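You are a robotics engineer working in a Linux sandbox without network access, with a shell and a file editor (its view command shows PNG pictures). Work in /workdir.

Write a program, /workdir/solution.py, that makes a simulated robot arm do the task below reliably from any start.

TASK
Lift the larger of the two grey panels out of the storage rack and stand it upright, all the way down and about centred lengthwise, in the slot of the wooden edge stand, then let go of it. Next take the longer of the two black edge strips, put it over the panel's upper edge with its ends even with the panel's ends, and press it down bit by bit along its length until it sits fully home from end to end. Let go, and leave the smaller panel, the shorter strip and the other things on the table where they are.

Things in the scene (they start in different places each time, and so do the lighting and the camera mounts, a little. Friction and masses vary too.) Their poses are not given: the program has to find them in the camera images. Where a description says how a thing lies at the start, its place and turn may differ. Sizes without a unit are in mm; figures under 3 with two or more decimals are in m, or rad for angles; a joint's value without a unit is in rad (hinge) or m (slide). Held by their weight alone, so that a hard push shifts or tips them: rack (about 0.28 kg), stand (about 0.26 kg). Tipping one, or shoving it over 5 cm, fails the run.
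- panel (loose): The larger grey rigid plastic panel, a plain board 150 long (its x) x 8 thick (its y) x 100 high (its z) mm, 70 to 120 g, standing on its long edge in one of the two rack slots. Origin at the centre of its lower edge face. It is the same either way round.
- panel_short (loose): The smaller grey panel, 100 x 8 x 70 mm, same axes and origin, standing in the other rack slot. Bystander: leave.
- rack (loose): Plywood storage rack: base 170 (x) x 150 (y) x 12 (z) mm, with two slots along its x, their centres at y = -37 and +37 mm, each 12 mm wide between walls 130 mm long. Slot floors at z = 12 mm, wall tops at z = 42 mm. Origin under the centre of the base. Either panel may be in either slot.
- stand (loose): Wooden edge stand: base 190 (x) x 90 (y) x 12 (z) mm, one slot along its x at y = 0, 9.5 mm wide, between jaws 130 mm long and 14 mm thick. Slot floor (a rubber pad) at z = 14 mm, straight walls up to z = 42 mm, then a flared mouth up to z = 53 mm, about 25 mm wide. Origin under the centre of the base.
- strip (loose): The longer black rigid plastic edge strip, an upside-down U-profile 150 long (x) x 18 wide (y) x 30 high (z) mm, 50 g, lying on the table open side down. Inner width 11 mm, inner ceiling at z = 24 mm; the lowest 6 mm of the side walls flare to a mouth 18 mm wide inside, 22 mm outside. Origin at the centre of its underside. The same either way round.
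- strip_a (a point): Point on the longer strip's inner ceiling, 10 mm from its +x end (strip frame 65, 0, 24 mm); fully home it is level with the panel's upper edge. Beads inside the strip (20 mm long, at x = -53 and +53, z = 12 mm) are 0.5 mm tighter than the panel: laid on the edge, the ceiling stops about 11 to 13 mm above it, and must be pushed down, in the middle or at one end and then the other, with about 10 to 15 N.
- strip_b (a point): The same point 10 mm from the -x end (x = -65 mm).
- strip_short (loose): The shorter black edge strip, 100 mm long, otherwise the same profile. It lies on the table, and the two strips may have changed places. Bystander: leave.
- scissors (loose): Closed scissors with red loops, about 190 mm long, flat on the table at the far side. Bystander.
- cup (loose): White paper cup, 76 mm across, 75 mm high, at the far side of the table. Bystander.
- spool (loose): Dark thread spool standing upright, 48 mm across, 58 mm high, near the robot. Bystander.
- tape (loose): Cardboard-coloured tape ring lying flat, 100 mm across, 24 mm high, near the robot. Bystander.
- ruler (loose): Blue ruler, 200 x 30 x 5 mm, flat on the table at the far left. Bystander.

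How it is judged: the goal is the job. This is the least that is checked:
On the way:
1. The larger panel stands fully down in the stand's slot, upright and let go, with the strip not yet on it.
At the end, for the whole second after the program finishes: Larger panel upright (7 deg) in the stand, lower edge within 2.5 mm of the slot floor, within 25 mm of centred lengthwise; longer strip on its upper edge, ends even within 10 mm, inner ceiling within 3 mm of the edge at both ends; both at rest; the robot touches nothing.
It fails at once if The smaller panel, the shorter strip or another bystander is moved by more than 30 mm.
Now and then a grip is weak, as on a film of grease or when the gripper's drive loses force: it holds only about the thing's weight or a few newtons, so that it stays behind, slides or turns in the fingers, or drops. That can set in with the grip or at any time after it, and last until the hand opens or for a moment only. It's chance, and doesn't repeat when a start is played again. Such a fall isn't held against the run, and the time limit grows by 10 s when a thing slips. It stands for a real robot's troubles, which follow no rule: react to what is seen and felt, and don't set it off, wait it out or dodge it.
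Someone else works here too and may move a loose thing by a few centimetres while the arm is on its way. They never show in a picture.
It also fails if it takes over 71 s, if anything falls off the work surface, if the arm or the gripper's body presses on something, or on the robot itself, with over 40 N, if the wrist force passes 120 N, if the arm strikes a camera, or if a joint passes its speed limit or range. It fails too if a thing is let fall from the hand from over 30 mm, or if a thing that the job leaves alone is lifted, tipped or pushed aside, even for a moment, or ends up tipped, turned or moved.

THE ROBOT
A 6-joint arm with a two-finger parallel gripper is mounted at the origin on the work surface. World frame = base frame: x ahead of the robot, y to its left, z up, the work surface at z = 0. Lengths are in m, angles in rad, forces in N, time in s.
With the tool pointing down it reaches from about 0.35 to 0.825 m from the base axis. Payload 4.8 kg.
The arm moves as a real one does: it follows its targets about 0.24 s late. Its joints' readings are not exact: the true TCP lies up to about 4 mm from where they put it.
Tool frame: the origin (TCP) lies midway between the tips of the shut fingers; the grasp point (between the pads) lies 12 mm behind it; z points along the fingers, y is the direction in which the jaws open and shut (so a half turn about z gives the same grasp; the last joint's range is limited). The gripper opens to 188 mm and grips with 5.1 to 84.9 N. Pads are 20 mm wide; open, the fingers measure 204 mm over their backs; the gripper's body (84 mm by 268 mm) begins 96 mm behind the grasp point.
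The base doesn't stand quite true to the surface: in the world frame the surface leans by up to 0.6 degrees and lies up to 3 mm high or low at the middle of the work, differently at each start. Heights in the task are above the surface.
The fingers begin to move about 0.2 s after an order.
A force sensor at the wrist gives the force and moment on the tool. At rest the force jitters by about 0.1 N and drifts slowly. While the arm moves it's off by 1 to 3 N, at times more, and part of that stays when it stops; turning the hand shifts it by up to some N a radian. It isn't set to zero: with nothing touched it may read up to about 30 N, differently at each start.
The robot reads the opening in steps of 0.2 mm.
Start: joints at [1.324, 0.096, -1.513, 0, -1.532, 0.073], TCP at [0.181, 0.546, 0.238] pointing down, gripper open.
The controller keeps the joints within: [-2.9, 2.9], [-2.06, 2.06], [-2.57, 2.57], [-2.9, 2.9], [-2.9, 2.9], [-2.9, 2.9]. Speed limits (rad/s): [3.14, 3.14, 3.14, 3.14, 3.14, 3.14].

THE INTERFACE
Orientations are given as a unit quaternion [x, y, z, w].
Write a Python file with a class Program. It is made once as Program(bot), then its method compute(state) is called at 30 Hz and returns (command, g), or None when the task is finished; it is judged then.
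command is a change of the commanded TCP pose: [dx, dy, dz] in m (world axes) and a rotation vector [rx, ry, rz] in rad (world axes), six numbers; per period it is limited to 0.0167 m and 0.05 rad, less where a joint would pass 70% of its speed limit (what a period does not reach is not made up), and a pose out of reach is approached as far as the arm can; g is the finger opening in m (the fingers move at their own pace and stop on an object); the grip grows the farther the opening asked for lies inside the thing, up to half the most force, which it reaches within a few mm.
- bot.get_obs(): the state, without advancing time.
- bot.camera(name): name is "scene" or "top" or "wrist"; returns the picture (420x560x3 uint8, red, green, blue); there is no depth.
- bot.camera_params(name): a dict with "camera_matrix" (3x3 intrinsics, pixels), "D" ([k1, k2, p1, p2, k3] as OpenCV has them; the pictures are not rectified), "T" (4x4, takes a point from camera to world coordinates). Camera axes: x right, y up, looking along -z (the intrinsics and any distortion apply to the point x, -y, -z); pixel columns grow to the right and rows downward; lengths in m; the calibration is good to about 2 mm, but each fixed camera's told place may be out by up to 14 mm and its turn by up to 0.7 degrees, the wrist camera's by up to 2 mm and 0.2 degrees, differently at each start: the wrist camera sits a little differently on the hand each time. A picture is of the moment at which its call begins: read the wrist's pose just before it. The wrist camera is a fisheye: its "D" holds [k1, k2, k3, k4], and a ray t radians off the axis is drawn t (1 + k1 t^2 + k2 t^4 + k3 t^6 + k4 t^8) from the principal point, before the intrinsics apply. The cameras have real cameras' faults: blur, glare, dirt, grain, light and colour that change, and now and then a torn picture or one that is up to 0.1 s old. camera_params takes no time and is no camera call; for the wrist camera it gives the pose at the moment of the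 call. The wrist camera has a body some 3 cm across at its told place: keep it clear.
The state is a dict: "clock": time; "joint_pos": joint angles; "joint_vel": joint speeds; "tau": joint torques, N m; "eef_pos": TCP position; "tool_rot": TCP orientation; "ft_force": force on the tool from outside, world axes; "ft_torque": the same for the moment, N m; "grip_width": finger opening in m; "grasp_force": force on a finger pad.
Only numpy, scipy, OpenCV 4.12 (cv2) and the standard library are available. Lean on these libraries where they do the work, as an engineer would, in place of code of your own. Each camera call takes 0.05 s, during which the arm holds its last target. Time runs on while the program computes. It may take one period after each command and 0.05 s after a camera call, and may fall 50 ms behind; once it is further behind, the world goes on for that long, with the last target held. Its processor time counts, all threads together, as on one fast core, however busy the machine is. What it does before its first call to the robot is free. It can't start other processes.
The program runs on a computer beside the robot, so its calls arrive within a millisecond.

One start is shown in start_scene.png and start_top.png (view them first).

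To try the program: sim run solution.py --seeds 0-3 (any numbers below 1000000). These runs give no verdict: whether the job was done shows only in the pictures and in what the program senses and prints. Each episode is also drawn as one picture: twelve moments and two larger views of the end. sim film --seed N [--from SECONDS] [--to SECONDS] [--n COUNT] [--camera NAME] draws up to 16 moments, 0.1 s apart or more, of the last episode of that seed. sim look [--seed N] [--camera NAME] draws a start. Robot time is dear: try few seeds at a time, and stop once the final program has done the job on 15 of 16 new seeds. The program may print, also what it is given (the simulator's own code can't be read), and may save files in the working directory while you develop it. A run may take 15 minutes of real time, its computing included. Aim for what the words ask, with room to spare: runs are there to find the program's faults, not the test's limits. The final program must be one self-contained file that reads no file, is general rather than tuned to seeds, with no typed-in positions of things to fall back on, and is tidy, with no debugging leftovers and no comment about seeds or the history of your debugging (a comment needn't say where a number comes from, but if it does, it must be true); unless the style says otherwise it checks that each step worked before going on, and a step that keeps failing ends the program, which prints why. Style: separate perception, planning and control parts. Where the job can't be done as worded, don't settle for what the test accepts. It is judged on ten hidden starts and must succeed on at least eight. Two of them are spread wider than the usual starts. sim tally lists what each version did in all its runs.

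View /workdir/start_scene.png

View /workdir/start_top.png

```bash
cd /workdir; ls -la; sim --help; sim run --help; sim look --help; sim film --help; nproc; python3 -c "import cv2,scipy,numpy;print(cv2.__version__,scipy.__version__,numpy.__version__)"
```

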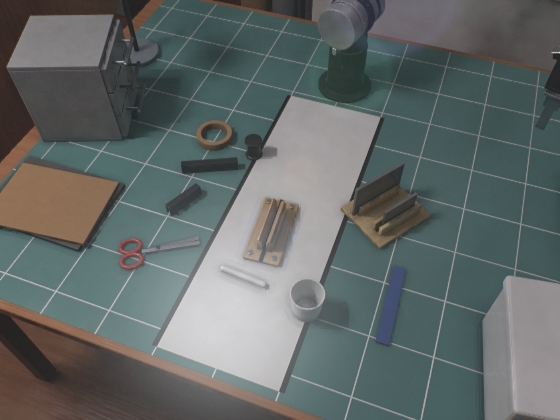

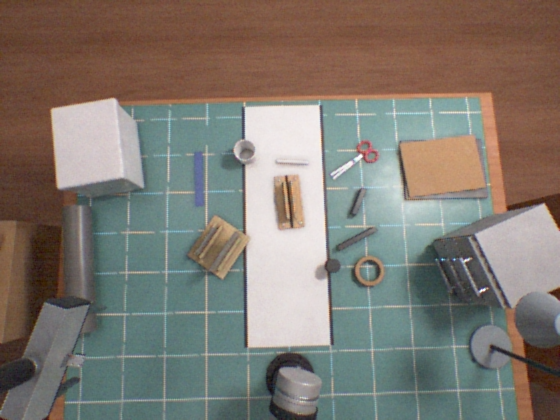

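```text
total 628
drwxr-xr-x  3 agent agent   4096 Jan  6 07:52 .
drwxr-xr-x 23 root  root    4096 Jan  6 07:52 ..
drwxr-xr-x  2 agent agent   4096 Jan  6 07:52 pics
-rw-r--r--  1 agent agent 296805 Jan  1  1970 start_scene.png
-rw-r--r--  1 agent agent 327800 Jan  1  1970 start_top.png
usage: sim [-h] {run,look,film,tally} ...

positional arguments:
  {run,look,film,tally}

options:
  -h, --help            show this help message and exit
usage: sim run [-h] [--seeds SEEDS] [--film] program

positional arguments:
  program

options:
  -h, --help     show this help message and exit
  --seeds SEEDS
  --film
usage: sim look [-h] [--seed SEED] [--camera CAMERA]

options:
  -h, --help       show this help message and exit
  --seed SEED
  --camera CAMERA
usage: sim film [-h] [--seed SEED] [--from START] [--to STOP] [--n N]
                [--camera CAMERA]

options:
  -h, --help       show this help message and exit
  --seed SEED
  --from START
  --to STOP
  --n N
  --camera CAMERA
4
4.12.0 1.16.1 2.3.5
```

```bash
cd /workdir; for s in 0 1 2 3 4 5; do for c in top scene wrist; do sim look --seed $s --camera $c; done; done; ls pics; sim tally
```

```text
picture: /workdir/pics/look_1.png
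picture: /workdir/pics/look_2.png
picture: /workdir/pics/look_3.png
picture: /workdir/pics/look_4.png
picture: /workdir/pics/look_5.png
picture: /workdir/pics/look_6.png
picture: /workdir/pics/look_7.png
picture: /workdir/pics/look_8.png
picture: /workdir/pics/look_9.png
picture: /workdir/pics/look_10.png
picture: /workdir/pics/look_11.png
picture: /workdir/pics/look_12.png
picture: /workdir/pics/look_13.png
picture: /workdir/pics/look_14.png
picture: /workdir/pics/look_15.png
picture: /workdir/pics/look_16.png
picture: /workdir/pics/look_17.png
picture: /workdir/pics/look_18.png
look_1.png
look_10.png
look_11.png
look_12.png
look_13.png
look_14.png
look_15.png
look_16.png
look_17.png
look_18.png
look_2.png
look_3.png
look_4.png
look_5.png
look_6.png
look_7.png
look_8.png
look_9.png
no runs yet
```

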